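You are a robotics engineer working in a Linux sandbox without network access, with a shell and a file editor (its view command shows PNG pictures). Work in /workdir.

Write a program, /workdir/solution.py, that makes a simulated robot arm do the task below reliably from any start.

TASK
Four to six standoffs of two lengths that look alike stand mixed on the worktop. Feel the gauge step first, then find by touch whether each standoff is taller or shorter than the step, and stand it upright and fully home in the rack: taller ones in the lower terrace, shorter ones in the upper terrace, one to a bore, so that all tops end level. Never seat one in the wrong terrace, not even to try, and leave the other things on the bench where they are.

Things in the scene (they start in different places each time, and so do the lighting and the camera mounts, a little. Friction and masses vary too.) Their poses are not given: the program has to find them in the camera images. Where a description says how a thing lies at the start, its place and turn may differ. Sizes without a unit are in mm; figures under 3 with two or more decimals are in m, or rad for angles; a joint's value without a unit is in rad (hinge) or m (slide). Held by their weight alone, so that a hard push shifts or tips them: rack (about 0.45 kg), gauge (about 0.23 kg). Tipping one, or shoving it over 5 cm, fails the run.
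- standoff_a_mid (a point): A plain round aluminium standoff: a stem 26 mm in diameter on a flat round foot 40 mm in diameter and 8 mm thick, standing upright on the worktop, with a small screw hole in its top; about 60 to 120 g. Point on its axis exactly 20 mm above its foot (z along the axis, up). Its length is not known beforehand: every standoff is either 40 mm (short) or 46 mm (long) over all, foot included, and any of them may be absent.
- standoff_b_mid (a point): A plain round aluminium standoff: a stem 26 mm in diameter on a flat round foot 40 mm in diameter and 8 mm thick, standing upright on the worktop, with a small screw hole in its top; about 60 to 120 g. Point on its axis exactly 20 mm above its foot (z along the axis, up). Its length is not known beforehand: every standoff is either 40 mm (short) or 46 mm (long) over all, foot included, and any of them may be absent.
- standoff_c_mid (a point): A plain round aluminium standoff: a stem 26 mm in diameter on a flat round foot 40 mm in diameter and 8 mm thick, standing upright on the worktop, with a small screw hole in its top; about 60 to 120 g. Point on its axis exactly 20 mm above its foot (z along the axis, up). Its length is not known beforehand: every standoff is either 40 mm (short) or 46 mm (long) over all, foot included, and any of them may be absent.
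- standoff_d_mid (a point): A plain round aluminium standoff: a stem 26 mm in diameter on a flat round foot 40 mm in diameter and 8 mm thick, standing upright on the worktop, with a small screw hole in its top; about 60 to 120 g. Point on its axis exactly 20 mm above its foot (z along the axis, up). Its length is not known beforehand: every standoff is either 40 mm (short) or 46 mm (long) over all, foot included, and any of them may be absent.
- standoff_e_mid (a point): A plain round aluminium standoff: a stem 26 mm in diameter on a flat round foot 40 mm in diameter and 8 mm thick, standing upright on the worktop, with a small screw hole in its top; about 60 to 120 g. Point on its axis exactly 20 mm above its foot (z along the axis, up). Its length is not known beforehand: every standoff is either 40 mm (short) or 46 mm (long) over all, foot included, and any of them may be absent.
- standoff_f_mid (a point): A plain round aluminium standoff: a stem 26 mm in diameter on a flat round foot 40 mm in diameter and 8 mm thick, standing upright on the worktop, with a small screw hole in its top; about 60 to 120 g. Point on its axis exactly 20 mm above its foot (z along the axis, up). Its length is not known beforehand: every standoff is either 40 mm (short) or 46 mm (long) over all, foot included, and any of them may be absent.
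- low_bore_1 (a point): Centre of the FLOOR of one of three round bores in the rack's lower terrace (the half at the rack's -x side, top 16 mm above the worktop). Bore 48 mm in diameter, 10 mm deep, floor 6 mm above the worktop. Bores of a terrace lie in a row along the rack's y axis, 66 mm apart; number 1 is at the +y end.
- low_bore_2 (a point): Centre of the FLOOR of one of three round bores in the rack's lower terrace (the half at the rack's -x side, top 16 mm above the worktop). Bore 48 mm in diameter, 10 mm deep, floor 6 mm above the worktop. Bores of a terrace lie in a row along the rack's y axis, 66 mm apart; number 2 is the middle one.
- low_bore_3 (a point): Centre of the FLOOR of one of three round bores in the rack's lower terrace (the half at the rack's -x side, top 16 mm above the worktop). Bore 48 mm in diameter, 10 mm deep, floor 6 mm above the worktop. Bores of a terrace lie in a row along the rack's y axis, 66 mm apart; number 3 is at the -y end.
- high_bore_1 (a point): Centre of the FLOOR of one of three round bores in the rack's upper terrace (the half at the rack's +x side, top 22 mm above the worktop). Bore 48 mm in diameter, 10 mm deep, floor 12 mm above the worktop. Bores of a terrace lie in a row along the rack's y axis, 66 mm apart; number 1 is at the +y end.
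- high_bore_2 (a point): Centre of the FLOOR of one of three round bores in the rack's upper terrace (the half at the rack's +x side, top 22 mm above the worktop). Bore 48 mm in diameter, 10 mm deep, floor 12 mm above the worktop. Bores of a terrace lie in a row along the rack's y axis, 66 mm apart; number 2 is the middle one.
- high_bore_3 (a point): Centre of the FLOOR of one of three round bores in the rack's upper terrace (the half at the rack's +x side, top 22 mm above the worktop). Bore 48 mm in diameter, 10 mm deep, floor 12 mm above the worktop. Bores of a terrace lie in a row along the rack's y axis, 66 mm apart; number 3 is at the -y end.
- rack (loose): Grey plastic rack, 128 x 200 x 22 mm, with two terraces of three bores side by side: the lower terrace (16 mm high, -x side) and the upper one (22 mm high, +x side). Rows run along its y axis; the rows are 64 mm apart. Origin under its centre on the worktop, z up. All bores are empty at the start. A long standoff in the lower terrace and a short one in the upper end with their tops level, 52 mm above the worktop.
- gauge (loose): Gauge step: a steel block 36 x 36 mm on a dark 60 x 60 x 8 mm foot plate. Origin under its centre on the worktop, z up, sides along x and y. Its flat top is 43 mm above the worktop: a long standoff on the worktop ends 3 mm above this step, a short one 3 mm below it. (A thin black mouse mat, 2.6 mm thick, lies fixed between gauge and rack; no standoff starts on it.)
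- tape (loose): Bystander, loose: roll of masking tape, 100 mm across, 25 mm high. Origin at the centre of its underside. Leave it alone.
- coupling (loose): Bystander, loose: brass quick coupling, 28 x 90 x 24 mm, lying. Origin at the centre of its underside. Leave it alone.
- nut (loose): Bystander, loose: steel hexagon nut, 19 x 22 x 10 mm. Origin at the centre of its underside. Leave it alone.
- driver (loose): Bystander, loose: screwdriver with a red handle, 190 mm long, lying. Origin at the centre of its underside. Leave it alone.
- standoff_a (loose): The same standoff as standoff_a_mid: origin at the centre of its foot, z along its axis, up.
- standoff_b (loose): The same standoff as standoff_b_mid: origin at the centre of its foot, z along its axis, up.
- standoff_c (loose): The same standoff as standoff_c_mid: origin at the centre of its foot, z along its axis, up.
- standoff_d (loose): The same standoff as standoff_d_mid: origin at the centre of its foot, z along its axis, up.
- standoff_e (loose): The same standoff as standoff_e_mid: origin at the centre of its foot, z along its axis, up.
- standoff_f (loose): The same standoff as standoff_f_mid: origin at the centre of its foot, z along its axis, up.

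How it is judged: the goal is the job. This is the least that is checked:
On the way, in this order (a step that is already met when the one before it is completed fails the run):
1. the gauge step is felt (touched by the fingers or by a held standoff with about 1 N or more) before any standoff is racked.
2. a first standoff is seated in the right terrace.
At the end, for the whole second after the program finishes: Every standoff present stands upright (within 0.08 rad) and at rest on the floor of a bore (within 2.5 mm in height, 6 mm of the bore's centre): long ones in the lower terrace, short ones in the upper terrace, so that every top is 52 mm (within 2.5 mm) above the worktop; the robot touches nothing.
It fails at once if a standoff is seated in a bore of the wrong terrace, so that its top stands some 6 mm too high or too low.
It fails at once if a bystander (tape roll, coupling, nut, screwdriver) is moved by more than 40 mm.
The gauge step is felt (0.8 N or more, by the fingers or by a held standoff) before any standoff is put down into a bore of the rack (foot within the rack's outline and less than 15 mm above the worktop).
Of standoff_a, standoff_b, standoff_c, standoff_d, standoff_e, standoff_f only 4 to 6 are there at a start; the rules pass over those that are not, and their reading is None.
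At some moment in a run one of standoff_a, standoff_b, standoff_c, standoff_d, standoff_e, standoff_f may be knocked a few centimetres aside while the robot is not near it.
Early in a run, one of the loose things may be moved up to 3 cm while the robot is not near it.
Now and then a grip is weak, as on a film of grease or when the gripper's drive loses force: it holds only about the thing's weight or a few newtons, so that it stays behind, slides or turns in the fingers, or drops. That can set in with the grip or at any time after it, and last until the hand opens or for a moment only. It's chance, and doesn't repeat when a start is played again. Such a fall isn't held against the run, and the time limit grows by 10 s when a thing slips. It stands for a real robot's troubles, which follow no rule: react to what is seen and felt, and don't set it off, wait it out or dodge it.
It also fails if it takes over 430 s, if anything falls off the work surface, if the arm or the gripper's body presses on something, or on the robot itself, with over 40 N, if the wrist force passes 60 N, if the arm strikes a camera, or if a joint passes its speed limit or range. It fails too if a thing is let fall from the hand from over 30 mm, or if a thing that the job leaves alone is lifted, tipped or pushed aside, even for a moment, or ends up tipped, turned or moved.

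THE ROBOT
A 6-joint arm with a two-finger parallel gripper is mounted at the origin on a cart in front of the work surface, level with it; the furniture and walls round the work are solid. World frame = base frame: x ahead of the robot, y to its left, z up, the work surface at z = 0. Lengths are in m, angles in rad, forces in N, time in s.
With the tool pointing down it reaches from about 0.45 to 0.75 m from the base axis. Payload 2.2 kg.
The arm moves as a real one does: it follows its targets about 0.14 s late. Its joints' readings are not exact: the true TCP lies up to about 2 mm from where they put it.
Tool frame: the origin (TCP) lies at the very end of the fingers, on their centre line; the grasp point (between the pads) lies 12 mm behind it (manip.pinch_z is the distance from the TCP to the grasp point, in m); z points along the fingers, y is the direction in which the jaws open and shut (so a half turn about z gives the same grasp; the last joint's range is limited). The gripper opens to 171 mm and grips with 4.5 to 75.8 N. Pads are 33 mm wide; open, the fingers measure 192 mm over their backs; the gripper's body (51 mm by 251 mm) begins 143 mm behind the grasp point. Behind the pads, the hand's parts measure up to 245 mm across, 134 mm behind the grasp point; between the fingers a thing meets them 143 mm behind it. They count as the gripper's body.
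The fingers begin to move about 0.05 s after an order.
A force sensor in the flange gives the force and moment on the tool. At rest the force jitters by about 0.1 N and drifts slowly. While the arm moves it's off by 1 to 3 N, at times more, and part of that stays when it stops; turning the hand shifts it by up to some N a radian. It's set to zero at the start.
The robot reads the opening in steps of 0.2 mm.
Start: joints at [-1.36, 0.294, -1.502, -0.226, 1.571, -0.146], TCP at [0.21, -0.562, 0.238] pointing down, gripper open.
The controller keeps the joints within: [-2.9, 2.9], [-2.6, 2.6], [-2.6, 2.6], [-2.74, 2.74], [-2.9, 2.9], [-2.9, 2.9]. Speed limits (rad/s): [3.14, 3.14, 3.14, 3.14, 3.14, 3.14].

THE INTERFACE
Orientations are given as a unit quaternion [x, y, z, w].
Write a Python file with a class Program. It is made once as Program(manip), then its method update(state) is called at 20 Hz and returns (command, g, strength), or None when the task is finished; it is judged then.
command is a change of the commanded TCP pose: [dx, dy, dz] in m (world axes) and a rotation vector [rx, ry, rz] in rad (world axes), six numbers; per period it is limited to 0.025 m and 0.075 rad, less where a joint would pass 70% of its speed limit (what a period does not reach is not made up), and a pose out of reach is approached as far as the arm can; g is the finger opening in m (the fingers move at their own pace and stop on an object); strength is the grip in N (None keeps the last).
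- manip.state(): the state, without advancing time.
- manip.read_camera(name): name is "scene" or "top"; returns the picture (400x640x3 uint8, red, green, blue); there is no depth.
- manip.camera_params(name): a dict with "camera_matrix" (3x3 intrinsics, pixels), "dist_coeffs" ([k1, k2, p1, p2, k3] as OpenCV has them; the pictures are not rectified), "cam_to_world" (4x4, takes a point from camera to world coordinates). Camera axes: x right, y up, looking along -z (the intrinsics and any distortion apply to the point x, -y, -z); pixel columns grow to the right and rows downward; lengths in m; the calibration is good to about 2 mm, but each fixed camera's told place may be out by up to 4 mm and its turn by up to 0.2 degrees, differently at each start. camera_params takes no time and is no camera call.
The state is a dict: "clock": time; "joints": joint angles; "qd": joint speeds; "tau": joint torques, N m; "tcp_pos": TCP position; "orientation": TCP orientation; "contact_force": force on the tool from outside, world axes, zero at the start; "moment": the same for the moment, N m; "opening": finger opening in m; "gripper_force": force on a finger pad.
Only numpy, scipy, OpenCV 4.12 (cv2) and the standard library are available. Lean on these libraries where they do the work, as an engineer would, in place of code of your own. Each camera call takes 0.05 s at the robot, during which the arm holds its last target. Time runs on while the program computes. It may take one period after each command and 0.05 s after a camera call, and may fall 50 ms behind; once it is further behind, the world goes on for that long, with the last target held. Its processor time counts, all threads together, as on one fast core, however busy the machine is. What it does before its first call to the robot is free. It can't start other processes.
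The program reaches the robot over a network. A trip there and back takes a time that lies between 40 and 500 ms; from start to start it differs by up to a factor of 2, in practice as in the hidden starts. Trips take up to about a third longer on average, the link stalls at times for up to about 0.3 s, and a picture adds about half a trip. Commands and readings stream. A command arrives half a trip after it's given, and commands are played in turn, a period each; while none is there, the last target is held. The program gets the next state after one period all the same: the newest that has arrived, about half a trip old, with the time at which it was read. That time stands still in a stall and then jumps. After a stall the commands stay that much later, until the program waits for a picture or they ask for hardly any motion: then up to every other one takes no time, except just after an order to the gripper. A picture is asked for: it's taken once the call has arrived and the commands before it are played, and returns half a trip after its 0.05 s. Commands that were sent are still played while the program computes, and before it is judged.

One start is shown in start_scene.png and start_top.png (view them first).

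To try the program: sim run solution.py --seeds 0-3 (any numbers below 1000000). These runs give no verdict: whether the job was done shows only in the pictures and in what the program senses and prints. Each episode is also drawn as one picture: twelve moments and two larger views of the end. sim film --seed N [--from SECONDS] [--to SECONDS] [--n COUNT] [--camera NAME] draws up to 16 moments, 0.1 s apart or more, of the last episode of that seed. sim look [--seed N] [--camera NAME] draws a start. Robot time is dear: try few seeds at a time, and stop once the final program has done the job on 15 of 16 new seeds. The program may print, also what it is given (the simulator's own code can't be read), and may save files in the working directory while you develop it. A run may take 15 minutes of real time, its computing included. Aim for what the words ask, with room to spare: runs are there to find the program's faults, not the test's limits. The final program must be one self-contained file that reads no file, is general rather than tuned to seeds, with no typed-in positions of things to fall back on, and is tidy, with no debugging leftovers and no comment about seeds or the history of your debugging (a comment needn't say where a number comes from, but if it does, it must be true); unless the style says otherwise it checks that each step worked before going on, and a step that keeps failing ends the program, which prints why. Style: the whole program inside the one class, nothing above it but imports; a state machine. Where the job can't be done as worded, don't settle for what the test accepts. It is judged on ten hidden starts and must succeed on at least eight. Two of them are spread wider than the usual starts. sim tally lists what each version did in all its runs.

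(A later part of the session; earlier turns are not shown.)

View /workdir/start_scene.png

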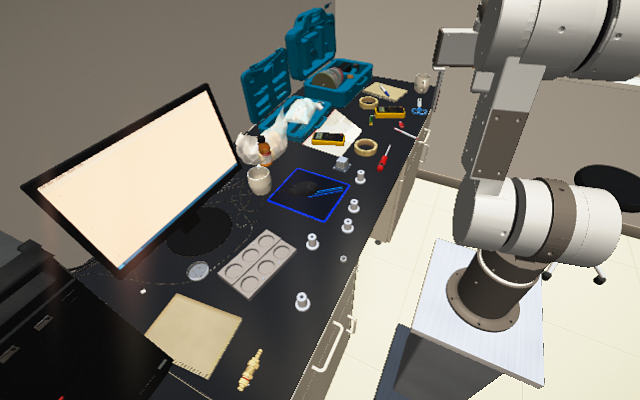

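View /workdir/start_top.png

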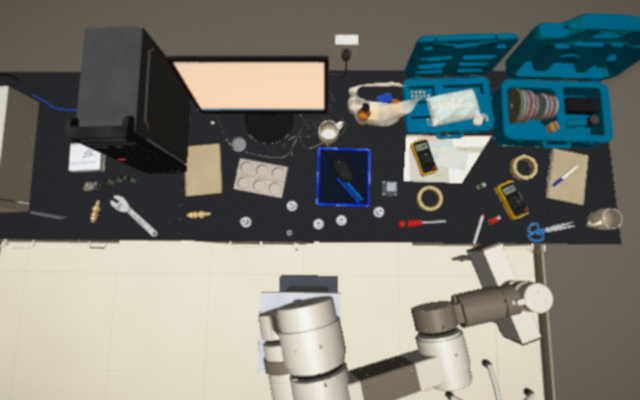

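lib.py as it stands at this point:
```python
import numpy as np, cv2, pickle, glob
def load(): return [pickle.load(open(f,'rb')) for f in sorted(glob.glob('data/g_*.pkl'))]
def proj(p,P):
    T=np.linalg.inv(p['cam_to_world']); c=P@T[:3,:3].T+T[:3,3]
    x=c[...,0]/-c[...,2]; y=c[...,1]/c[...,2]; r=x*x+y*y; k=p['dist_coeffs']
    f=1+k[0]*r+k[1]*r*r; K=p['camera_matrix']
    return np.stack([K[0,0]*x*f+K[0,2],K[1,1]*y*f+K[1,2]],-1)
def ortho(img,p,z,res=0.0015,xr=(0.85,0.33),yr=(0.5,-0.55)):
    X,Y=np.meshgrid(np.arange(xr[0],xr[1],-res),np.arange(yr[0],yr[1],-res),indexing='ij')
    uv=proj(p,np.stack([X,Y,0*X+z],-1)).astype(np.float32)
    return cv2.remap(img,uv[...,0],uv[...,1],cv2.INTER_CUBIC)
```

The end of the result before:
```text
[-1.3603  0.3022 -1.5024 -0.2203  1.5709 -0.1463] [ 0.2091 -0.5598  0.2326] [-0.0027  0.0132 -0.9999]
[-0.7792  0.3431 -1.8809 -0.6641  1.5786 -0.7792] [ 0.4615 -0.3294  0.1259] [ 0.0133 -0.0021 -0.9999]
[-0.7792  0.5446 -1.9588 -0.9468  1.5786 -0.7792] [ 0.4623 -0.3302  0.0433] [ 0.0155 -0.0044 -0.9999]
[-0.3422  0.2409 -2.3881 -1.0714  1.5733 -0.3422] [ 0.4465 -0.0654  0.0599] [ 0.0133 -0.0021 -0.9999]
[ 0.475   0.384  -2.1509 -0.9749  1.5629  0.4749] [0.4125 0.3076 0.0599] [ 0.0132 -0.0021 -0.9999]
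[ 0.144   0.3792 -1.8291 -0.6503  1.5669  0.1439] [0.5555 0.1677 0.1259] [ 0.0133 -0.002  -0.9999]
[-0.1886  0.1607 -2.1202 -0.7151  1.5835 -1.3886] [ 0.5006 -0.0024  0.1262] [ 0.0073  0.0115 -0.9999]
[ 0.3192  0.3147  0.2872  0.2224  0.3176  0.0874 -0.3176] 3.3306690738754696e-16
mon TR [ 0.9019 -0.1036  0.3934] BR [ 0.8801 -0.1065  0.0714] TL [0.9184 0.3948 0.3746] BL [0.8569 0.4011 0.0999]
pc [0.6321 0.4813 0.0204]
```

```bash
cd /workdir; cat > solution.py <<'E'
import cv2
import numpy as np
from scipy import ndimage
from scipy.spatial.transform import Rotation
from skimage_free import nothing
E
cat > solution.py <<'E'
import cv2
import numpy as np
from scipy import ndimage, sparse
from scipy.sparse import csgraph
from scipy.spatial.transform import Rotation


class Program:
    """Sorts standoffs into the rack by feeling their tops against the gauge step.

    A state machine. Each state is a generator method that yields one command per
    period and returns the name of the next state:

        survey -> feel_gauge -> survey
        survey -> feel_standoff -> grip -> carry -> insert -> check_top -> survey
        survey -> finish

    A step that fails raises Fault, which leads to recover and a new survey; a step
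    that keeps failing leads to give_up. Places on the bench are complex, x + iy.
    """

    class Fault(Exception):
        """A step did not work; the message says how."""

    # The things (m).
    FOOT_R, FOOT_H, STEM_R, HOLE_R = 0.020, 0.008, 0.013, 0.004
    STEP_H, LEVEL_H = 0.043, 0.052
    LENGTH = {"long": 0.046, "short": 0.040}
    ROW_X = {"long": -0.032, "short": 0.032}
    FLOOR = {"long": 0.006, "short": 0.012}
    BORE_Y = (0.0, 0.066, -0.066)
    BORE_R, BORE_DEPTH = 0.024, 0.010
    RACK_X, RACK_Y = 0.064, 0.100
    FEWEST = 4

    # The robot.
    DT = 0.05
    TIME_LIMIT = 430.0
    REACH = (0.39, 0.76)
    LOOKOUT, LOOKOUT_Z = 0.22 - 0.47j, 0.14     # the arm hides none of the bench here
    TRAVEL_Z = 0.075                            # fingertips; a held foot clears all tops
    GRIP_H = 0.017                              # fingertips above a held standoff's foot
    STRENGTH = 16.0
    WIDE, NARROW = 0.052, 0.040                 # openings round a stem
    TOUCH = 2.5                                 # N
    TRIES = 4

    # The pictures.
    CELL = 0.0025
    BLUR = {"top": 1.0, "scene": 0.5}           # pixels

    def __init__(self, manip):
        self.manip = manip
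        self.cameras = {name: self.make_camera(name) for name in self.BLUR}
        x, y = np.mgrid[0.25:0.85:self.CELL, -0.65:0.65:self.CELL]
        self.grid = x + 1j * y
        self.pictures = {}

        self.now = manip.state()
        self.position = np.array(self.now["tcp_pos"], float)    # commanded pose
        self.turn = Rotation.from_quat(self.now["orientation"])
        self.opening = 0.0

        self.rack = self.gauge = self.clutter = None
        self.standoffs, self.ignored = [], []
        self.count = self.FEWEST
        self.step_z = None          # fingertip height when on the gauge step
        self.marker = None          # where the fingers centred a standoff
        self.calibrated = False
        self.filled = set()
        self.target = self.kind = self.bore = None
        self.faults, self.reason = {}, None

        self.state = "survey"
        self.running = self.survey()

    def update(self, state):
        self.now = state
        while self.state is not None:
            try:
                return next(self.running), self.opening, self.STRENGTH
            except StopIteration as end:
                self.state = end.value
            except self.Fault as fault:
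                self.state = self.after_fault(str(fault))
            if self.state is not None:
                self.running = getattr(self, self.state)()
        return None

    def after_fault(self, reason):
        self.say(f"{self.state}: {reason}")
        if self.state == "give_up":
            return None
        self.faults[reason] = self.faults.get(reason, 0) + 1
        self.reason = f"{reason}, {self.faults[reason]} times"
        return "give_up" if self.faults[reason] >= self.TRIES else "recover"

    def say(self, text):
        print(f"{self.now['clock']:6.1f} s  {text}")

    # ------------------------------------------------------------------ states

    def survey(self):
        """Look at the whole bench afresh and choose what to do next."""
        self.opening = 0.0
        yield from self.travel(self.LOOKOUT, self.LOOKOUT_Z, 0.0)
        self.pictures = {name: self.manip.read_camera(name) for name in self.cameras}
        if self.marker is not None:
            self.calibrate()
        self.find_things()
        if self.step_z is None:
            return "feel_gauge"
        self.count = max(self.count, len(self.standoffs) + len(self.filled))
        if not self.standoffs:
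            if len(self.filled) < self.count:
                raise self.Fault("a standoff is missing")
            return "finish"
        if self.now["clock"] > self.TIME_LIMIT - 25:
            self.reason = "out of time"
            return "give_up"
        self.target = min(self.standoffs, key=lambda p: abs(p - self.rack[0]))
        return "feel_standoff"

    def feel_gauge(self):
        if self.gauge is None:
            raise self.Fault("the gauge is not to be seen")
        place, yaw = self.gauge
        yield from self.travel(place, self.TRAVEL_Z, yaw)
        z = yield from self.feel(self.STEP_H + 0.005, self.STEP_H - 0.004, 0.004)
        if z is None:
            raise self.Fault("no step felt where the gauge was seen")
        self.step_z = z
        self.say(f"gauge step felt at {z * 1000:.1f} mm")
        return "survey"

    def feel_standoff(self):
        """Touch the top with shut fingers and compare its height with the step's."""
        yield from self.travel(self.target, self.TRAVEL_Z, self.first_pinch_yaw())
        z = yield from self.feel(self.step_z + 0.0075, self.step_z - 0.0055, 0.005)
        if z is None:
            raise self.Fault("no top felt where a standoff was seen")
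        excess = z - self.step_z
        self.kind = "long" if excess > 0 else "short"
        if abs(self.STEP_H + excess - self.LENGTH[self.kind]) > 0.0015:
            raise self.Fault("a top is at neither length")
        self.say(f"top {excess * 1000:+.1f} mm from the step: {self.kind}")
        return "grip"

    def grip(self):
        """Pinch the stem from two sides in turn, which centres it in the hand."""
        z = self.height(self.GRIP_H)
        yield from self.straddle(self.height(self.LENGTH[self.kind]), z)
        yield from self.pinch()
        yield from self.set_fingers(self.NARROW)
        yaw = self.yaw() - np.copysign(np.pi / 2, self.yaw())
        if self.room_at(self.target) > 0.042:
            yield from self.move(yaw=yaw)
        else:
            yield from self.move(z=self.TRAVEL_Z)
            yield from self.move(yaw=yaw)
            yield from self.straddle(self.height(self.LENGTH[self.kind]), z)
        yield from self.pinch()
        if not self.calibrated:
            self.marker = self.place()
            yield from self.set_fingers(self.NARROW)
            yield from self.move(z=self.TRAVEL_Z)
            return "survey"
        return "carry"

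    def carry(self):
        free = [(self.kind, y) for y in self.BORE_Y if (self.kind, y) not in self.filled]
        if not free:
            raise self.Fault("no bore is free for this length")
        self.bore = free[0]
        if self.bore[1] != 0:
            self.bore = min(free, key=lambda b: abs(self.bore_place(b) - self.target))
        route = self.plan_route(self.target, self.bore_place(self.bore))
        yield from self.move(z=self.TRAVEL_Z, speed=0.06, holding=True)
        yield from self.follow(route, self.TRAVEL_Z, self.upright(self.rack[1]), 0.16, True)
        yield from self.settle(holding=True)
        return "insert"

    def insert(self):
        """Lower the foot to the bore's floor; if it meets the rim, search round it."""
        centre = self.bore_place(self.bore)
        home = self.height(self.FLOOR[self.kind] + self.GRIP_H)
        start = home + 0.026
        ring = np.exp(2j * np.pi * np.array([0, 3, 1, 4, 2, 5]) / 6)
        for shift in [0, *(0.005 * ring)]:
            yield from self.move(place=centre + shift, z=start, holding=True)
            z = yield from self.feel(start, home - 0.002, 0.008, holding=True)
            self.say(f"insert {None if z is None else (z-home)*1000}")
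            if z is None or z < home + 0.004:
                yield from self.set_fingers(self.NARROW)
                return "check_top"
            start = z + 0.003
        raise self.Fault("the foot does not enter the bore")

    def check_top(self):
        """A standoff that is fully home in the right terrace ends at the common level."""
        level = self.height(self.LEVEL_H)
        yield from self.move(z=level + 0.014)
        yield from self.set_fingers(0.0)
        z = yield from self.feel(level + 0.009, level - 0.003, 0.006)
        if z is None or abs(z - level) > 0.002:
            raise self.Fault("a racked top is not level")
        self.filled.add(self.bore)
        self.faults.clear()
        self.say(f"seated, top {(z - level) * 1000:+.1f} mm from level")
        return "survey"

    def recover(self):
        yield from self.move(z=max(self.position[2], self.TRAVEL_Z))
        return "survey"

    def finish(self):
        yield from self.settle()
        self.say(f"done: {len(self.filled)} standoffs seated")

    def give_up(self):
        self.say(f"giving up with {len(self.filled)} seated: {self.reason}")
        yield from self.move(z=max(self.position[2], self.TRAVEL_Z))

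    # ------------------------------------------------------------------ motion

    def place(self):
        return complex(*self.position[:2])

    def yaw(self):
        return np.angle(complex(*self.turn.apply([1, 0, 0])[:2]))

    def height(self, above_worktop):
        """The arm's reading for a height above the worktop, by way of the gauge step."""
        return self.step_z - self.STEP_H + above_worktop

    @staticmethod
    def upright(yaw):
        return Rotation.from_euler("xz", [np.pi, yaw])

    def command(self, position, turn):
        change = np.r_[position - self.position, (turn * self.turn.inv()).as_rotvec()]
        self.position, self.turn = np.array(position), turn
        return change

    def holds(self):
        return abs(self.now["opening"] - 2 * self.STEM_R) < 0.003 and self.opening == 0

    def check_hold(self, holding):
        if holding and not self.holds():
            raise self.Fault("the standoff slipped from the fingers")

    def follow(self, route, z, turn, speed, holding=False):
        """Stream a smooth move along a list of places, changing height and turn on the way."""
        route = np.array([self.place(), *route])
        along = np.r_[0, np.cumsum(abs(np.diff(route)) + 1e-9)]
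        z0, turn0 = self.position[2], self.turn
        rotation = (turn * turn0.inv()).as_rotvec()
        length, angle = np.hypot(along[-1], z - z0), np.linalg.norm(rotation)
        if length < 1e-4 and angle < 1e-3:
            return
        cruise = max(length / speed, angle / 1.1)
        ramp = np.clip(np.sqrt(length / 0.6), 0.15, 0.6)
        t = np.arange(self.DT / 2, max(cruise, ramp) + ramp, self.DT)
        pace = np.sin(np.pi / 2 * np.minimum(np.minimum(t, t[::-1]) / ramp, 1)) ** 2
        for share in np.cumsum(pace) / pace.sum():
            self.check_hold(holding)
            p = np.interp(share * along[-1], along, route)
            yield self.command([p.real, p.imag, z0 + share * (z - z0)],
                               Rotation.from_rotvec(share * rotation) * turn0)

    def settle(self, holding=False):
        """Wait until the arm has reached the commanded pose, or has come to rest off it."""
        start = self.now["clock"]
        while True:
            yield np.zeros(6)
            self.check_hold(holding)
            turn = Rotation.from_quat(self.now["orientation"])
            pace, waited = np.abs(self.now["qd"]).max(), self.now["clock"] - start
            if (np.linalg.norm(self.now["tcp_pos"] - self.position) < 0.0005
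                    and (turn * self.turn.inv()).magnitude() < 0.004 and pace < 0.03):
                return True
            if waited > 1.6 and pace < 0.004 or waited > 4:
                return False

    def move(self, place=None, z=None, yaw=None, speed=0.12, holding=False):
        """Move in a straight line and see that the arm gets there."""
        place = self.place() if place is None else place
        z = self.position[2] if z is None else z
        turn = self.turn if yaw is None else self.upright(yaw)
        for _ in range(3):
            yield from self.follow([place], z, turn, speed, holding)
            if (yield from self.settle(holding)):
                return
            if self.now["contact_force"][2] > 2 * self.TOUCH:
                raise self.Fault("something is in the way")
            self.position = np.array(self.now["tcp_pos"], float)
            self.turn = Rotation.from_quat(self.now["orientation"])
        raise self.Fault("the arm does not reach its target")

    def travel(self, place, z, yaw):
        """Rise clear of the things, then swing round the base to a place."""
        yield from self.follow([], max(self.position[2], self.TRAVEL_Z), self.turn, 0.12)
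        arc = np.exp(np.linspace(np.log(self.place()), np.log(place), 30))
        yield from self.follow(arc, z, self.upright(yaw), 0.35)
        yield from self.move(place, z, yaw)

    def feel(self, start, lowest, speed, holding=False):
        """Creep down until something is touched, stop there unloaded and return the height."""
        yield from self.move(z=start, speed=0.06, holding=holding)
        rest, deadline = self.now["contact_force"][2], None
        while self.now["contact_force"][2] - rest < self.TOUCH:
            self.check_hold(holding)
            step = min(speed * self.DT, self.position[2] - lowest)
            if step < 1e-6:
                deadline = deadline or self.now["clock"] + 1.5
                if self.now["clock"] > deadline:
                    return None
            yield self.command(self.position - [0, 0, step], self.turn)
        z = self.now["tcp_pos"][2]
        yield from self.follow([], z + 0.0005, self.turn, 0.05)
        return z

    def set_fingers(self, opening):
        self.opening = opening
        deadline = self.now["clock"] + 3
        while abs(self.now["opening"] - opening) > 0.002:
            if self.now["clock"] > deadline:
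                raise self.Fault("the fingers are blocked")
            yield np.zeros(6)

    def straddle(self, top, z):
        """Lower the open fingers round a stem, pausing where one would land on its top."""
        yield from self.follow([], top + 0.005, self.turn, 0.06)
        yield from self.set_fingers(self.WIDE)
        yield from self.move(z=top - 0.003, speed=0.04)
        yield from self.move(z=z, speed=0.06)

    def pinch(self):
        """Shut the fingers and see that they have a stem between them."""
        self.opening = 0.0
        deadline, firm = self.now["clock"] + 3, 0
        while firm < 4:
            yield np.zeros(6)
            firm = firm + 1 if self.holds() else 0
            if self.now["opening"] < self.STEM_R or self.now["clock"] > deadline:
                raise self.Fault("no stem between the fingers")

    # ---------------------------------------------------------------- planning

    def bore_place(self, bore):
        return self.rack[0] + complex(self.ROW_X[bore[0]], bore[1]) * np.exp(1j * self.rack[1])

    def neighbours(self, place):
        """Offsets from a standoff to the clutter near it."""
        offset = self.grid[self.clutter] - place
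        return offset[(abs(offset) > self.FOOT_R + 0.008) & (abs(offset) < 0.1)]

    def room_at(self, place):
        return abs(self.neighbours(place)).min(initial=0.1)

    def first_pinch_yaw(self):
        """The turn that leaves the fingers most room, now and a quarter turn later."""
        near = self.neighbours(self.target)

        def merit(yaw):
            room = min(self.block(near * np.exp(-1j * a), 0.017, 0.037).min(initial=0.015)
                       for a in (yaw, yaw + np.pi / 2))
            return room - 0.002 * abs(abs(yaw) - np.pi / 2) - 0.001 * abs(yaw - np.angle(self.target))

        return max(np.outer([-1, 1], np.linspace(1, 3, 13) * np.pi / 4).ravel(), key=merit)

    def plan_route(self, start, goal):
        """The cheapest way, where it costs to pass over what a dropped standoff should miss."""
        clutter = self.clutter & (abs(self.grid - start) > self.FOOT_R + 0.008)
        gap = ndimage.distance_transform_edt(~clutter, self.CELL)[::4, ::4]
        grid = self.grid[::4, ::4]

        def near(distance, span):
            return np.clip(1 - distance / span, 0, 1)

        cost = 1 + 5 * near(gap, 0.045)
        cost += 100 * ((abs(grid) < self.REACH[0] + 0.03) | (abs(grid) > self.REACH[1]))
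        for kind in self.ROW_X:
            for y in self.BORE_Y:
                if kind != self.kind or (kind, y) in self.filled:
                    cost += 60 * near(abs(grid - self.bore_place((kind, y))), 0.055)
        for place in [*self.standoffs, self.gauge[0]]:
            if abs(place - start) > self.FOOT_R:
                cost += 40 * near(abs(grid - place), 0.06)

        index = np.arange(grid.size).reshape(grid.shape)
        a = np.r_[index[1:].ravel(), index[:, 1:].ravel(), index[1:, 1:].ravel(), index[1:, :-1].ravel()]
        b = np.r_[index[:-1].ravel(), index[:, :-1].ravel(), index[:-1, :-1].ravel(), index[:-1, 1:].ravel()]
        grid, cost = grid.ravel(), cost.ravel()
        graph = sparse.csr_matrix((abs(grid[a] - grid[b]) * (cost[a] + cost[b]), (a, b)),
                                  shape=(grid.size, grid.size))
        _, onward = csgraph.dijkstra(graph, False, abs(grid - goal).argmin(), True)
        route, node = [start], onward[abs(grid - start).argmin()]
        while node >= 0:
            route.append(grid[node])
            node = onward[node]
        route = np.array([start] * 6 + route[:-1] + [goal] * 6)
        return [*ndimage.gaussian_filter1d(route, 1.5, mode="nearest"), goal]

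    # -------------------------------------------------------------- perception

    def make_camera(self, name):
        """A camera's model, with the point of the worktop that each pixel looks at."""
        params = self.manip.camera_params(name)
        matrix, lens = np.array(params["camera_matrix"]), np.array(params["dist_coeffs"])
        pose = np.array(params["cam_to_world"])
        axes, eye = pose[:3, :3] * [1, -1, -1], pose[:3, 3]
        v, u = np.mgrid[:400, :640].astype(np.float32)
        xy = cv2.undistortPoints(np.dstack([u, v]).reshape(-1, 1, 2), matrix, lens)
        rays = np.dstack([xy.reshape(400, 640, 2), np.ones((400, 640))]) @ axes.T
        ground = eye[:2] - eye[2] * rays[..., :2] / np.minimum(rays[..., 2:], -0.05)
        return {"matrix": matrix, "lens": lens, "axes": axes, "eye": eye,
                "ground": ground.astype(np.float32), "shift": 0j}

    def project(self, name, places, z):
        camera = self.cameras[name]
        p = np.asarray(places) - camera["shift"]
        local = (np.stack([p.real, p.imag, z + 0 * p.real], -1) - camera["eye"]) @ camera["axes"]
        xy = local[..., :2] / local[..., 2:]
        r2 = (xy ** 2).sum(-1, keepdims=True)
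        xy = xy * (1 + camera["lens"][0] * r2 + camera["lens"][1] * r2 ** 2)
        return xy * camera["matrix"].diagonal()[:2] + camera["matrix"][:2, 2]

    def plan_view(self, z):
        """The top picture, resampled on the bench grid at a height."""
        pixels = self.project("top", self.grid, z).astype(np.float32)
        return cv2.remap(self.pictures["top"], pixels, None, cv2.INTER_LINEAR).astype(np.float32)

    def peaks(self, image, shape, window, floor, size=9):
        """Places within reach where the image resembles a shape, as (likeness, place)."""
        template = cv2.GaussianBlur(shape.astype(np.float32), (0, 0), 1.6)
        template = window * (template - template[window].mean())
        mean = window.astype(np.float32) / window.sum()
        spread = cv2.filter2D(image ** 2, -1, mean) - cv2.filter2D(image, -1, mean) ** 2
        score = cv2.filter2D(image, -1, template) / np.sqrt(
            (spread + 100) * window.sum() * (template ** 2).sum())
        best = (score == ndimage.maximum_filter(score, size)) & (score > floor)
        best &= (abs(self.grid) > self.REACH[0] - 0.03) & (abs(self.grid) < self.REACH[1])
        return list(zip(score[best], self.grid[best]))

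    def stencil(self, radius):
        n = round(radius / self.CELL)
        x, y = np.mgrid[-n:n + 1, -n:n + 1] * self.CELL
        return x + 1j * y

    def find_things(self):
        view = self.plan_view(0.010)
        grey = view.min(2)
        self.find_rack(2 * grey - view.max(2))
        bench = (abs(self.grid - self.rack[0]) < 0.25)
        bare = np.median(view[bench], 0)
        self.clutter = ndimage.binary_opening(np.abs(view - bare).max(2) > 40)

        p = self.stencil(0.03)
        self.standoffs, gauges = [], []
        for _, place in self.peaks(grey, abs(p) < self.FOOT_R, abs(p) < 0.03, 0.55):
            local = (place - self.rack[0]) * np.exp(-1j * self.rack[1])
            if self.block(local, self.RACK_X, self.RACK_Y) < 0:
                continue
            pose, misfit = self.fit(["top"], self.standoff_model, [place.real, place.imag])
            self.dbg.append(("so", _, pose, misfit))
            if misfit < 0.12:
                self.standoffs.append(complex(*pose))
            elif self.step_z is None:
                for yaw in (-0.5, 0.0, 0.5):
                    gauges.append(self.fit(["top"], self.gauge_model, [place.real, place.imag, yaw]))
                    self.dbg.append(("g", _, *gauges[-1]))
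        if gauges:
            pose, misfit = min(gauges, key=lambda found: found[1])
            self.gauge = (complex(*pose[:2]), pose[2]) if misfit < 0.25 else None

    def find_rack(self, greyness):
        p, found = self.stencil(0.135), []
        turns = np.arange(-8, 8) * np.pi / 16 if self.rack is None else [self.rack[1]]
        for yaw in turns:
            edge = self.block(p * np.exp(-1j * yaw), self.RACK_X, self.RACK_Y)
            found += [(score, place, yaw) for score, place
                      in self.peaks(greyness, edge < 0, edge < 0.015, 0.4, 31)]
        if not found:
            raise self.Fault("the rack is not to be seen")
        _, place, yaw = max(found, key=lambda f: f[0])
        pose, misfit = self.fit(["top"], self.rack_model, [place.real, place.imag, yaw])
        self.dbg.append(("rack", _, pose, misfit))
        if misfit > 0.25:
            raise self.Fault("the rack is not to be seen")
        if self.rack is None:
            # Only the slanting view shows which terrace is the higher one.
            both = [self.fit(["scene"], self.rack_model, pose + [0, 0, a]) for a in (0, np.pi)]
            self.dbg.append(("flip", _, both[0][1], both[1][1]))
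            seen, _ = min(both, key=lambda f: f[1])
            pose, _ = self.fit(["top"], self.rack_model, [*pose[:2], seen[2]])
            self.cameras["scene"]["shift"] += complex(*(pose - seen)[:2])
        self.rack = (complex(*pose[:2]), pose[2])

    def calibrate(self):
        """Shift the cameras so that they see the centred standoff where the arm left it."""
        marker, self.marker = self.marker, None
        pose, misfit = self.fit(["top"], self.standoff_model, [marker.real, marker.imag])
        error = marker - complex(*pose)
        if misfit > 0.12 or abs(error) > 0.015:
            raise self.Fault("the centred standoff is not where it was left")
        for camera in self.cameras.values():
            camera["shift"] += error
        self.calibrated = True
        self.say(f"cameras shifted by {error.real * 1000:+.1f}, {error.imag * 1000:+.1f} mm")

    def fit(self, names, model, pose):
        """Move a model until its drawing matches the pictures (robust Gauss-Newton).

        The shade of each of its faces is solved for too. Returns the pose and the
        remaining misfit as a share of the contrast.
        """
        pose = np.array(pose, float)
        steps = np.array([3e-4, 3e-4, 5e-3])[:len(pose)]
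        patches = [self.patch(name, model, pose) for name in names]
        for _ in range(15):
            normal, pull, misfit = 1e-3 * np.eye(len(pose)), 0, 0
            for image, draw in patches:
                cover = draw(pose)
                used = ndimage.binary_dilation(cover[..., -1] < 0.7, iterations=2)
                faces, shades = cover[used], image[used]
                weight = np.ones(len(shades))
                for _ in range(3):
                    weighted = faces.T * weight
                    solver = np.linalg.solve(weighted @ faces + 0.02 * np.eye(faces.shape[1]), weighted)
                    tones = solver @ shades
                    error = shades - faces @ tones
                    weight = 1 / (1 + (error / (3 * np.median(abs(error)) + 2)) ** 2)
                slopes = np.array([(draw(pose + step)[used] - faces) @ tones
                                   for step in np.diag(steps)]).T
                slopes -= faces @ (solver @ slopes)
                normal = normal + (slopes.T * weight) @ slopes
                pull = pull + (slopes.T * weight) @ error
                misfit += np.mean(abs(error)) / (shades.std() + 1) / len(patches)
            change = np.clip(np.linalg.solve(normal, pull), -10, 10)
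            pose += change * steps
            if abs(change).max() < 0.2:
                break
        return pose, misfit

    def patch(self, name, model, pose):
        """The part of a picture round a thing, and a function that draws the thing there."""
        camera = self.cameras[name]
        centre = complex(*pose[:2])
        span = {self.rack_model: 0.135, self.gauge_model: 0.055}.get(model, 0.04)
        ring = centre + span * np.exp(2j * np.pi * np.arange(8) / 8)
        pixels = self.project(name, np.array([ring, ring]), np.array([[0.0], [0.05]])).reshape(-1, 2)
        u0, v0 = np.clip(pixels.min(0).astype(int) - 2, 0, [630, 390])
        u1, v1 = np.maximum(pixels.max(0).astype(int) + 3, [u0 + 8, v0 + 8])
        image = self.pictures[name][v0:v1, u0:u1].min(2).astype(np.float32)
        ground = cv2.resize(camera["ground"][v0:v1, u0:u1], None, fx=2, fy=2)
        ground = ground.view(np.complex64)[..., 0] + np.complex64(camera["shift"])
        eye = camera["eye"] + [camera["shift"].real, camera["shift"].imag, 0]
        soft = float(0.6 * np.linalg.norm(eye - [*pose[:2], 0]) / camera["matrix"][0, 0])

        def draw(pose):
            """The share of each pixel that each face covers; the background comes last."""
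            left, cover = np.ones(ground.shape, np.float32), []
            for distance in model(ground, eye, pose)[::-1]:
                cover.append((np.clip(0.5 - distance / soft, 0, 1) * left).astype(np.float32))
                left = left - cover[-1]
            blurred = cv2.GaussianBlur(np.dstack([*cover, left]), (0, 0), 2 * self.BLUR[name])
            return cv2.resize(blurred, image.shape[::-1], interpolation=cv2.INTER_AREA)

        return image, draw

    # A model lists a thing's faces from back to front, each as the signed distance of
    # the pixels' ground points from the face's outline as the eye casts it on the ground.

    @staticmethod
    def block(p, half_x, half_y):
        return np.maximum(abs(p.real) - half_x, abs(p.imag) - half_y)

    @staticmethod
    def cast(eye, places, z):
        foot = complex(*eye[:2])
        return foot + (places - foot) * eye[2] / (eye[2] - z)

    def outline(self, ground, eye, places, heights):
        """The convex hull of some points."""
        p = self.cast(eye, places, np.array(heights)).astype(np.complex64).reshape(-1, 1)
        hull = cv2.convexHull(p.view(np.float32)).view(np.complex64).ravel()
        along = np.exp(-1j * np.angle(np.roll(hull, -1) - hull))
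        return -((ground - hull[:, None, None]) * along[:, None, None]).imag.min(0)

    def disc(self, ground, eye, centre, radius, z):
        return abs(ground - complex(self.cast(eye, centre, z))) - float(radius * eye[2] / (eye[2] - z))

    def prism(self, ground, eye, rim, bottom, top):
        return [self.outline(ground, eye, rim, [[bottom], [top]]), self.outline(ground, eye, rim, top)]

    @staticmethod
    def corners(pose, half_x, half_y, x=0.0):
        local = x + half_x * np.array([1, 1, -1, -1]) + 1j * half_y * np.array([1, -1, -1, 1])
        return complex(*pose[:2]) + local * np.exp(1j * pose[2])

    def standoff_model(self, ground, eye, pose):
        centre, circle = complex(*pose), np.exp(2j * np.pi * np.arange(20) / 20)
        return [*self.prism(ground, eye, centre + self.FOOT_R * circle, 0, self.FOOT_H),
                *self.prism(ground, eye, centre + self.STEM_R * circle, self.FOOT_H, self.STEP_H),
                self.disc(ground, eye, centre, self.HOLE_R, self.STEP_H)]

    def gauge_model(self, ground, eye, pose):
        return [*self.prism(ground, eye, self.corners(pose, 0.030, 0.030), 0, 0.008),
                *self.prism(ground, eye, self.corners(pose, 0.018, 0.018), 0.008, self.STEP_H)]

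    def rack_model(self, ground, eye, pose):
        faces, bottom = [], 0
        for kind, half_x, x in (("long", self.RACK_X, 0), ("short", self.RACK_X / 2, self.RACK_X / 2)):
            top = self.FLOOR[kind] + self.BORE_DEPTH
            faces += self.prism(ground, eye, self.corners(pose, half_x, self.RACK_Y, x), bottom, top)
            bores = complex(*pose[:2]) + (self.ROW_X[kind] + 1j * np.array(self.BORE_Y)) * np.exp(1j * pose[2])
            rim, floor = (np.min([self.disc(ground, eye, bore, self.BORE_R, z) for bore in bores], 0)
                          for z in (top, self.FLOOR[kind]))
            faces += [rim, np.maximum(rim, floor)]
            bottom = top
        return faces
E
cat > t2.py <<'E'
from lib import *; import time,sys
from solution import Program
np.set_printoptions(suppress=True,precision=4,linewidth=200)
class M:
    def __init__(s,d): s.d=d
    def camera_params(s,n): return s.d[n+'_p']
    def state(s): return s.d['state']
for i,d in enumerate(load()):
    p=Program(M(d)); p.dbg=[]; p.pictures={n:d[n][0] for n in('top','scene')}
    t=time.process_time(); p.find_things(); print('seed',i,'%.2f s'%(time.process_time()-t),len(p.standoffs),p.gauge,p.cameras['scene']['shift'])
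    for r in p.dbg: print('   ',*[np.round(x,4) if not isinstance(x,str) else x for x in r])
E
python3 t2.py
```

```text
seed 0 1.87 s 7 ((0.46077642360788623-0.32008766464764227j), np.float64(0.33410668420722006)) (0.008589150863725137+0.0010600036259418577j)
    rack 0.9233 [0.5251 0.1378 0.0141] 0.0702
    flip 0.9233 0.104 0.2376
    so 0.7691 [ 0.3873 -0.0575] 0.0812
    so 0.6383 [0.3997 0.6119] 0.5986
    g 0.6383 [ 0.3956  0.6003 -0.239 ] 0.4297
    g 0.6383 [ 0.3955  0.6002 -0.2558] 0.4288
    g 0.6383 [0.3953 0.5979 0.2978] 0.4451
    so 0.9276 [0.4012 0.2228] 0.0776
    so 0.8997 [0.4155 0.31  ] 0.0762
    so 0.955 [ 0.4182 -0.1526] 0.075
    so 0.6717 [0.4356 0.4232] 0.3886
    g 0.6717 [ 0.4362  0.4206 -0.2707] 0.4746
    g 0.6717 [ 0.436   0.4224 -0.2455] 0.4818
    g 0.6717 [0.4343 0.4112 0.7342] 0.526
    so 0.5819 [0.4348 0.3871] 0.3751
    g 0.5819 [ 0.435   0.4004 -0.2573] 0.4534
    g 0.5819 [ 0.4349  0.4007 -0.2316] 0.4541
    g 0.5819 [0.433  0.3884 0.8276] 0.4358
    so 0.9468 [ 0.4504 -0.0632] 0.0823
    so 0.8815 [ 0.4621 -0.4129] 0.0821
    so 0.8865 [ 0.4649 -0.3266] 0.2702
    g 0.8865 [ 0.4609 -0.3201 -1.2303] 0.1161
    g 0.8865 [ 0.4608 -0.3201  0.3341] 0.1126
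    g 0.8865 [ 0.4608 -0.3201  0.3342] 0.1126
    so 0.9353 [ 0.5385 -0.0232] 0.0832
seed 1 1.84 s 5 ((0.5184879434050178-0.3603748539123708j), np.float64(0.004418870673998335)) (-0.0027179819091266433+0.001996269510798926j)
    rack 0.9187 [0.5653 0.0712 0.1649] 0.0687
    flip 0.9187 0.0886 0.2838
    so 0.6378 [0.3919 0.613 ] 0.5825
    g 0.6378 [ 0.3893  0.6036 -0.2205] 0.4208
    g 0.6378 [ 0.3892  0.6034 -0.2523] 0.4262
    g 0.6378 [0.3891 0.6006 0.3156] 0.4515
    so 0.9417 [ 0.394  -0.1786] 0.0626
    so 0.9396 [ 0.4041 -0.2489] 0.068
    so 0.7378 [0.3997 0.0035] 0.108
    so 0.9555 [ 0.4202 -0.0493] 0.062
    so 0.5645 [0.4739 0.3789] 0.3899
    g 0.5645 [ 0.477   0.3946 -0.3561] 0.4541
    g 0.5645 [0.4742 0.3826 0.4987] 0.4472
    g 0.5645 [0.4729 0.3799 0.6173] 0.437
    so 0.6345 [0.4804 0.4148] 0.3612
    g 0.6345 [ 0.4822  0.4157 -0.38  ] 0.4767
    g 0.6345 [ 0.482   0.4151 -0.3482] 0.477
    g 0.6345 [0.4792 0.4009 1.0779] 0.4937
    so 0.8974 [ 0.5231 -0.367 ] 0.2443
    g 0.8974 [ 0.5185 -0.3604  0.0049] 0.1136
    g 0.8974 [ 0.5185 -0.3604  0.0044] 0.1135
    g 0.8974 [ 0.5185 -0.3604  0.0049] 0.1135
    so 0.8653 [0.5649 0.2225] 0.0936
    so 0.5839 [ 0.6094 -0.4209] 0.467
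    g 0.5839 [ 0.6179 -0.4315 -0.0893] 0.4741
    g 0.5839 [ 0.6184 -0.4319  0.0154] 0.4802
    g 0.5839 [ 0.6181 -0.4316 -0.0566] 0.4622
seed 2 2.01 s 6 ((0.5673807816507141-0.33983542906776204j), np.float64(0.17932906279368516)) (-0.0010267252448069586-0.0023297931502924973j)
    rack 0.9386 [ 0.6055  0.1815 -0.1733] 0.0722
    flip 0.9386 0.0977 0.2793
    so 0.6598 [0.392  0.6038] 0.5884
    g 0.6598 [ 0.3898  0.5949 -0.2479] 0.4382
    g 0.6598 [ 0.3897  0.5948 -0.2462] 0.4371
    g 0.6598 [0.3896 0.5918 0.2792] 0.4397
    so 0.7695 [0.3857 0.0637] 0.1016
    so 0.9301 [0.3943 0.1591] 0.0702
    so 0.9531 [ 0.4247 -0.1199] 0.0688
    so 0.9325 [ 0.4468 -0.2796] 0.0673
    so 0.8786 [0.4509 0.325 ] 0.0614
    so 0.6448 [0.4758 0.4346] 0.4881
    g 0.6448 [ 0.4826  0.4471 -0.3795] 0.4634
    g 0.6448 [ 0.4795  0.4422 -0.2898] 0.4961
    g 0.6448 [0.4887 0.4335 0.9246] 0.6072
    so 0.5878 [0.481  0.4031] 0.4665
    g 0.5878 [ 0.4773  0.4016 -0.4642] 0.4309
    g 0.5878 [ 0.4782  0.4054 -0.2768] 0.437
    g 0.5878 [0.4778 0.4012 0.9001] 0.4382
    so 0.9334 [0.5322 0.0251] 0.0648
    so 0.8997 [ 0.5736 -0.3455] 0.2683
    g 0.8997 [ 0.5673 -0.3398  0.1774] 0.122
    g 0.8997 [ 0.5674 -0.3398  0.1793] 0.121
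    g 0.8997 [ 0.5674 -0.3398  0.179 ] 0.121
    so 0.5566 [ 0.6139 -0.4304] 0.4904
    g 0.5566 [ 0.6214 -0.4384 -0.0938] 0.4785
    g 0.5566 [ 0.6227 -0.441   0.0161] 0.4594
    g 0.5566 [ 0.6233 -0.4414  0.0133] 0.4604
seed 3 2.08 s 6 ((0.5262161648779019-0.35579501796313995j), np.float64(0.2847090232750342)) (0.008113616984610439-0.004586196138013587j)
    rack 0.8574 [0.5914 0.156  0.0858] 0.0949
    flip 0.8574 0.1532 0.251
    so 0.6365 [0.3985 0.6128] 0.5677
    g 0.6365 [ 0.3948  0.6019 -0.2723] 0.4233
    g 0.6365 [ 0.395   0.602  -0.2697] 0.4224
    g 0.6365 [0.3952 0.6003 0.1976] 0.451
    so 0.8198 [0.3917 0.3207] 0.0909
    so 0.94 [ 0.4342 -0.0317] 0.0769
    so 0.9488 [ 0.4509 -0.1348] 0.0718
    so 0.9032 [0.4496 0.2575] 0.0809
    so 0.9201 [ 0.4637 -0.4184] 0.0653
    so 0.9416 [0.4708 0.0329] 0.0803
    so 0.5836 [0.4797 0.4326] 0.3167
    g 0.5836 [ 0.4851  0.4508 -0.3546] 0.446
    g 0.5836 [0.4811 0.4371 0.2097] 0.4352
    g 0.5836 [0.4794 0.4323 0.5371] 0.4218
    so 0.6877 [0.4894 0.4686] 0.3282
    g 0.6877 [ 0.4919  0.4729 -0.3319] 0.4981
    g 0.6877 [ 0.4914  0.473  -0.2108] 0.5009
    g 0.6877 [0.4868 0.4588 0.5211] 0.5295
    so 0.8865 [ 0.5315 -0.3614] 0.2658
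    g 0.8865 [ 0.5263 -0.3558  0.2039] 0.1416
    g 0.8865 [ 0.5262 -0.3558  0.2847] 0.1029
    g 0.8865 [ 0.5262 -0.3558  0.2849] 0.1029
seed 4 1.86 s 7 ((0.5604163575972068-0.36400375440890187j), np.float64(0.1525694800524063)) (-0.00018870448769514603+0.0035759602814065816j)
    rack 0.9276 [ 0.6059  0.1056 -0.0081] 0.0648
    flip 0.9276 0.0906 0.2975
    so 0.9409 [0.3896 0.1808] 0.0738
    so 0.6301 [0.3959 0.6113] 0.6173
    g 0.6301 [ 0.3978  0.6147 -0.2961] 0.4966
    g 0.6301 [ 0.3996  0.6165 -0.2904] 0.5131
    g 0.6301 [ 0.3969  0.6078 -0.1866] 0.4462
    so 0.7547 [0.3956 0.0297] 0.0998
    so 0.9527 [ 0.4197 -0.1221] 0.0664
    so 0.9491 [ 0.4355 -0.196 ] 0.0716
    so 0.9375 [ 0.4405 -0.3022] 0.0761
    so 0.9356 [0.4546 0.1074] 0.0795
    so 0.6881 [0.4578 0.4232] 0.5822
    g 0.6881 [ 0.4621  0.4345 -0.3092] 0.4908
    g 0.6881 [ 0.4607  0.4338 -0.0609] 0.4937
    g 0.6881 [0.4574 0.4168 0.9342] 0.529
    so 0.5736 [0.4641 0.4024] 0.5235
    g 0.5736 [ 0.4609  0.4075 -0.1908] 0.4889
    g 0.5736 [ 0.4609  0.4076 -0.1997] 0.4929
    g 0.5736 [0.4595 0.395  0.8915] 0.4814
    so 0.8966 [0.5144 0.2555] 0.0837
    so 0.9175 [ 0.5661 -0.3702] 0.2401
    g 0.9175 [ 0.5604 -0.364   0.1514] 0.0963
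    g 0.9175 [ 0.5604 -0.364   0.1526] 0.0958
    g 0.9175 [ 0.5604 -0.364   0.1509] 0.0964
    so 0.5687 [ 0.6081 -0.4246] 0.4886
    g 0.5687 [ 0.6165 -0.4337  0.0457] 0.4576
    g 0.5687 [ 0.6136 -0.432  -0.0752] 0.4731
    g 0.5687 [ 0.6151 -0.433  -0.0034] 0.4611
seed 5 2.25 s 6 ((0.5399466911941465-0.3527681612093637j), np.float64(-0.27708238995000023)) (4.047800961048953e-05+0.0006349133703358184j)
    rack 0.9256 [ 0.5975  0.1235 -0.1804] 0.07
    flip 0.9256 0.1007 0.3013
    so 0.6667 [ 0.3749 -0.0667] 0.3437
    g 0.6667 [ 0.3749 -0.0665 -0.8489] 0.6101
    g 0.6667 [ 0.383  -0.0668  0.0323] 0.5082
    g 0.6667 [ 0.3768 -0.0654  0.3785] 0.6183
    so 0.6414 [0.3978 0.6118] 0.6288
    g 0.6414 [ 0.3921  0.599  -0.2785] 0.4501
    g 0.6414 [ 0.3922  0.5991 -0.2736] 0.4517
    g 0.6414 [0.3929 0.5973 0.1763] 0.4733
    so 0.9198 [0.3937 0.2405] 0.0833
    so 0.9328 [ 0.4232 -0.2959] 0.0748
    so 0.686 [0.4304 0.4422] 0.5529
    g 0.686 [ 0.4329  0.4457 -0.2833] 0.5165
    g 0.686 [ 0.4321  0.4465 -0.2266] 0.5079
    g 0.686 [ 0.4322  0.4352 -0.1312] 0.4926
    so 0.9426 [ 0.4401 -0.1786] 0.0675
    so 0.5998 [0.4377 0.4172] 0.5068
    g 0.5998 [ 0.4341  0.4077 -0.5344] 0.4222
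    g 0.5998 [ 0.434   0.4125 -0.2288] 0.449
    g 0.5998 [0.4337 0.4091 1.0066] 0.45
    so 0.9047 [0.4545 0.2712] 0.0802
    so 0.9287 [0.4688 0.0894] 0.0698
    so 0.9356 [ 0.499  -0.0124] 0.07
    so 0.9011 [ 0.5452 -0.3588] 0.2332
    g 0.9011 [ 0.5399 -0.3528 -0.2795] 0.1128
    g 0.9011 [ 0.5399 -0.3528 -0.2771] 0.1127
    g 0.9011 [ 0.5399 -0.3527 -0.1742] 0.1535
    so 0.5796 [ 0.6123 -0.4269] 0.4889
    g 0.5796 [ 0.6202 -0.4339 -0.0557] 0.471
    g 0.5796 [ 0.6208 -0.4369 -0.1375] 0.4651
    g 0.5796 [ 0.6205 -0.437   0.0522] 0.4537
seed 6 2.28 s 4 ((0.5645755137828836-0.3691033438839021j), np.float64(-0.1017265962400288)) (-0.0048549213874599095-0.001345598599918757j)
    rack 0.9211 [0.5868 0.1757 0.0284] 0.0718
    flip 0.9211 0.1012 0.3013
    so 0.6351 [0.3916 0.608 ] 0.5872
    g 0.6351 [ 0.3877  0.5966 -0.2569] 0.4377
    g 0.6351 [ 0.3877  0.5966 -0.2623] 0.4375
    g 0.6351 [0.3887 0.5954 0.1735] 0.4546
    so 0.6948 [0.3926 0.4415] 0.414
    g 0.6948 [ 0.3938  0.4512 -0.2059] 0.4901
    g 0.6948 [ 0.3933  0.4533 -0.0194] 0.4781
    g 0.6948 [0.3918 0.4286 0.0934] 0.5306
    so 0.5533 [0.395  0.4063] 0.4065
    g 0.5533 [ 0.3939  0.4179 -0.1955] 0.4714
    g 0.5533 [ 0.3933  0.4207 -0.1528] 0.4791
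    g 0.5533 [0.3934 0.4076 0.7805] 0.5021
    so 0.7373 [ 0.4088 -0.0433] 0.1231
    g 0.7373 [ 0.4092 -0.0428 -0.511 ] 0.3297
    g 0.7373 [ 0.4089 -0.0429 -0.1612] 0.3285
    g 0.7373 [ 0.407  -0.0426  0.7686] 0.3373
    so 0.9407 [ 0.4216 -0.1647] 0.061
    so 0.9354 [0.4424 0.0293] 0.0664
    so 0.9468 [ 0.4495 -0.2298] 0.0589
    so 0.8418 [0.4628 0.3822] 0.0679
    so 0.9144 [ 0.5706 -0.3753] 0.217
    g 0.9144 [ 0.5646 -0.3691 -0.1012] 0.1133
    g 0.9144 [ 0.5646 -0.3692 -0.102 ] 0.1134
    g 0.9144 [ 0.5646 -0.3691 -0.1017] 0.1133
    so 0.6028 [ 0.6147 -0.4276] 0.4762
    g 0.6028 [ 0.6214 -0.4342 -0.0938] 0.4619
    g 0.6028 [ 0.6203 -0.4324 -0.0919] 0.4559
    g 0.6028 [ 0.6213 -0.4348 -0.0162] 0.4568
seed 7 1.86 s 6 ((0.5342931048283305-0.3910756080314509j), np.float64(0.260700088055876)) (0.0015793584545360506-0.0008684512463769806j)
    rack 0.8869 [0.6001 0.0603 0.118 ] 0.0708
    flip 0.8869 0.0842 0.2633
    so 0.6482 [0.3922 0.6084] 0.5982
    g 0.6482 [ 0.3874  0.597  -0.2394] 0.4435
    g 0.6482 [ 0.3874  0.597  -0.2373] 0.4436
    g 0.6482 [0.3882 0.5955 0.283 ] 0.4764
    so 0.7442 [ 0.3822 -0.0335] 0.1092
    so 0.9346 [ 0.3996 -0.2686] 0.061
    so 0.9105 [0.4036 0.2732] 0.089
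    so 0.9498 [ 0.4337 -0.0998] 0.0763
    so 0.9444 [0.4443 0.0335] 0.0664
    so 0.9118 [0.4672 0.1899] 0.0755
    so 0.5662 [0.4725 0.4032] 0.4299
    g 0.5662 [ 0.4748  0.4152 -0.3452] 0.4626
    g 0.5662 [ 0.4734  0.4104 -0.3305] 0.4476
    g 0.5662 [0.4709 0.4018 0.7027] 0.4434
    so 0.6802 [0.4782 0.4364] 0.3513
    g 0.6802 [ 0.48    0.4391 -0.3612] 0.486
    g 0.6802 [ 0.4805  0.4426 -0.1202] 0.4952
    g 0.6802 [0.476  0.4234 0.7261] 0.55
    so 0.898 [ 0.5392 -0.3975] 0.2593
    g 0.898 [ 0.5343 -0.3911  0.2453] 0.1402
    g 0.898 [ 0.5343 -0.3911  0.2611] 0.1282
    g 0.898 [ 0.5343 -0.3911  0.2607] 0.128
seed 8 1.82 s 6 ((0.559315674782896-0.33732358711451477j), np.float64(0.2874300657868844)) (-0.0009830405296493705+0.0021138376732148384j)
    rack 0.9078 [ 0.6162  0.1226 -0.2424] 0.0754
    flip 0.9078 0.1078 0.3122
    so 0.7588 [ 0.3821 -0.0134] 0.1108
    so 0.6369 [0.3933 0.6075] 0.5697
    g 0.6369 [ 0.3895  0.5975 -0.2579] 0.4146
    g 0.6369 [ 0.3896  0.5975 -0.2651] 0.4142
    g 0.6369 [0.3895 0.5948 0.2845] 0.4447
    so 0.6859 [0.3972 0.4277] 0.4551
    g 0.6859 [ 0.4004  0.4361 -0.2417] 0.4739
    g 0.6859 [ 0.3995  0.4335 -0.2263] 0.485
    g 0.6859 [ 0.3982  0.4169 -0.1531] 0.5013
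    so 0.5899 [0.403  0.3894] 0.3883
    g 0.5899 [ 0.4023  0.3864 -0.5881] 0.4208
    g 0.5899 [ 0.4021  0.3863 -0.4081] 0.4157
    g 0.5899 [0.4017 0.389  0.9202] 0.4413
    so 0.9423 [ 0.4154 -0.0661] 0.0866
    so 0.9443 [ 0.4229 -0.2505] 0.0961
    so 0.9425 [ 0.4532 -0.1804] 0.0739
    so 0.9395 [0.4773 0.025 ] 0.0787
    so 0.8894 [0.5    0.2794] 0.0806
    so 0.8997 [ 0.5651 -0.3429] 0.2563
    g 0.8997 [ 0.5593 -0.3371 -1.2128] 0.1511
    g 0.8997 [ 0.5593 -0.3373  0.2874] 0.1237
    g 0.8997 [ 0.5593 -0.3373  0.2825] 0.1239
seed 9 1.90 s 5 ((0.5461127825830687-0.3871631714173152j), np.float64(0.35749720667643115)) (0.0080802879144527-0.0017347978087023652j)
    rack 0.9328 [0.6168 0.1419 0.1761] 0.0855
    flip 0.9328 0.0909 0.2539
    so 0.6514 [0.3995 0.6121] 0.5955
    g 0.6514 [ 0.3946  0.6008 -0.3063] 0.4397
    g 0.6514 [ 0.3948  0.6009 -0.3058] 0.4379
    g 0.6514 [0.3951 0.5987 0.3208] 0.4734
    so 0.76 [ 0.4016 -0.0645] 0.0975
    so 0.6763 [0.434  0.4434] 0.4656
    g 0.6763 [ 0.4369  0.4492 -0.3269] 0.4858
    g 0.6763 [ 0.4361  0.4482 -0.2869] 0.4927
    g 0.6763 [0.4338 0.432  0.9756] 0.5447
    so 0.5725 [0.4356 0.4244] 0.5355
    g 0.5725 [ 0.4348  0.4211 -0.286 ] 0.4627
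    g 0.5725 [ 0.4345  0.422  -0.2329] 0.4605
    g 0.5725 [0.4331 0.4096 0.7279] 0.4574
    so 0.5735 [0.4363 0.4268] 0.5546
    g 0.5735 [ 0.4344  0.427  -0.2385] 0.4651
    g 0.5735 [ 0.4344  0.4264 -0.2257] 0.4648
    g 0.5735 [0.4332 0.4152 0.7115] 0.4917
    so 0.9401 [ 0.4554 -0.0022] 0.0828
    so 0.9442 [ 0.4684 -0.0976] 0.0772
    so 0.9273 [0.4858 0.0713] 0.07
    so 0.9088 [0.4911 0.1888] 0.0776
    so 0.8999 [ 0.5518 -0.3928] 0.2473
    g 0.8999 [ 0.5462 -0.3871 -1.2063] 0.1214
    g 0.8999 [ 0.5461 -0.3872  0.3575] 0.1177
    g 0.8999 [ 0.5462 -0.3871  0.3629] 0.1182
    so 0.6175 [ 0.6166 -0.4265] 0.4748
    g 0.6175 [ 0.6215 -0.4321 -0.087 ] 0.4494
    g 0.6175 [ 0.6229 -0.4341 -0.0053] 0.4557
    g 0.6175 [ 0.6221 -0.4347  0.0071] 0.4473
seed 10 1.69 s 5 ((0.5357750345334648-0.36014401498021054j), np.float64(0.22532063798142796)) (0.0012391653982717354+2.4169398908008288e-05j)
    rack 0.9111 [ 0.593   0.0892 -0.1528] 0.0699
    flip 0.9111 0.0906 0.2773
    so 0.7395 [0.3844 0.0553] 0.1261
    g 0.7395 [ 0.3854  0.055  -0.0922] 0.4597
    g 0.7395 [0.3844 0.055  0.0603] 0.476
    g 0.7395 [0.3844 0.055  0.1645] 0.4652
    so 0.6369 [0.3954 0.6131] 0.5986
    g 0.6369 [ 0.3916  0.601  -0.2686] 0.4325
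    g 0.6369 [ 0.3915  0.601  -0.2527] 0.4246
    g 0.6369 [0.3923 0.5996 0.1882] 0.4423
    so 0.9414 [0.4179 0.1685] 0.0597
    so 0.9346 [ 0.4304 -0.3408] 0.0781
    so 0.9472 [ 0.4344 -0.0041] 0.0633
    so 0.946 [ 0.4388 -0.2499] 0.068
    so 0.6565 [0.4835 0.4056] 0.3801
    g 0.6565 [ 0.4842  0.4071 -0.3876] 0.481
    g 0.6565 [ 0.4833  0.4045 -0.2913] 0.4815
    g 0.6565 [0.4798 0.3915 0.6211] 0.5456
    so 0.8929 [0.4937 0.2294] 0.0793
    so 0.8727 [ 0.541  -0.3656] 0.2845
    g 0.8727 [ 0.5357 -0.3602  0.2233] 0.1199
    g 0.8727 [ 0.5358 -0.3602  0.2255] 0.1152
    g 0.8727 [ 0.5358 -0.3601  0.2253] 0.1152
    so 0.5625 [ 0.6101 -0.4258] 0.492
    g 0.5625 [ 0.6199 -0.4339 -0.0478] 0.4813
    g 0.5625 [ 0.6197 -0.4368  0.0227] 0.4664
    g 0.5625 [ 0.6191 -0.4363  0.0112] 0.4694
seed 11 1.97 s 6 ((0.5186030074743802-0.38200387633897936j), np.float64(0.3347016269419401)) (-0.0017896475090253272-0.0022799072421498187j)
    rack 0.9047 [ 0.5892  0.0599 -0.0414] 0.0755
    flip 0.9047 0.1797 0.2751
    so 0.6746 [ 0.3697 -0.057 ] 0.2867
    g 0.6746 [ 0.37   -0.0572 -0.5385] 0.58
    g 0.6746 [ 0.372  -0.0523  0.1043] 0.5468
    g 0.6746 [ 0.3722 -0.0555  0.1188] 0.554
    so 0.6382 [0.3905 0.6099] 0.5967
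    g 0.6382 [ 0.3847  0.5973 -0.3   ] 0.4096
    g 0.6382 [ 0.3849  0.5975 -0.2662] 0.4026
    g 0.6382 [0.3849 0.595  0.4103] 0.4289
    so 0.9514 [ 0.4037 -0.193 ] 0.0771
    so 0.9272 [0.4023 0.1353] 0.0807
    so 0.9157 [ 0.4385 -0.3392] 0.0876
    so 0.9394 [0.4409 0.071 ] 0.0732
    so 0.8267 [0.4409 0.2929] 0.0939
    so 0.9485 [ 0.4424 -0.0509] 0.0771
    so 0.6622 [0.4559 0.4682] 0.4446
    g 0.6622 [ 0.4589  0.4676 -0.4015] 0.4855
    g 0.6622 [ 0.4552  0.4669 -0.2005] 0.4911
    g 0.6622 [ 0.4544  0.4459 -0.0705] 0.5016
    so 0.5623 [0.4584 0.4209] 0.3995
    g 0.5623 [ 0.4567  0.4234 -0.6388] 0.4365
    g 0.5623 [ 0.456   0.4249 -0.5442] 0.4459
    g 0.5623 [0.4567 0.4248 0.9689] 0.4476
    so 0.8907 [ 0.5237 -0.3879] 0.2864
    g 0.8907 [ 0.5185 -0.382  -1.2259] 0.1369
    g 0.8907 [ 0.5186 -0.382   0.3344] 0.1245
    g 0.8907 [ 0.5186 -0.382   0.3347] 0.1245
    so 0.5581 [ 0.6056 -0.4256] 0.4797
    g 0.5581 [ 0.6146 -0.437  -0.075 ] 0.45
    g 0.5581 [ 0.6134 -0.4365  0.0667] 0.4586
    g 0.5581 [ 0.6144 -0.437   0.1011] 0.4652
```

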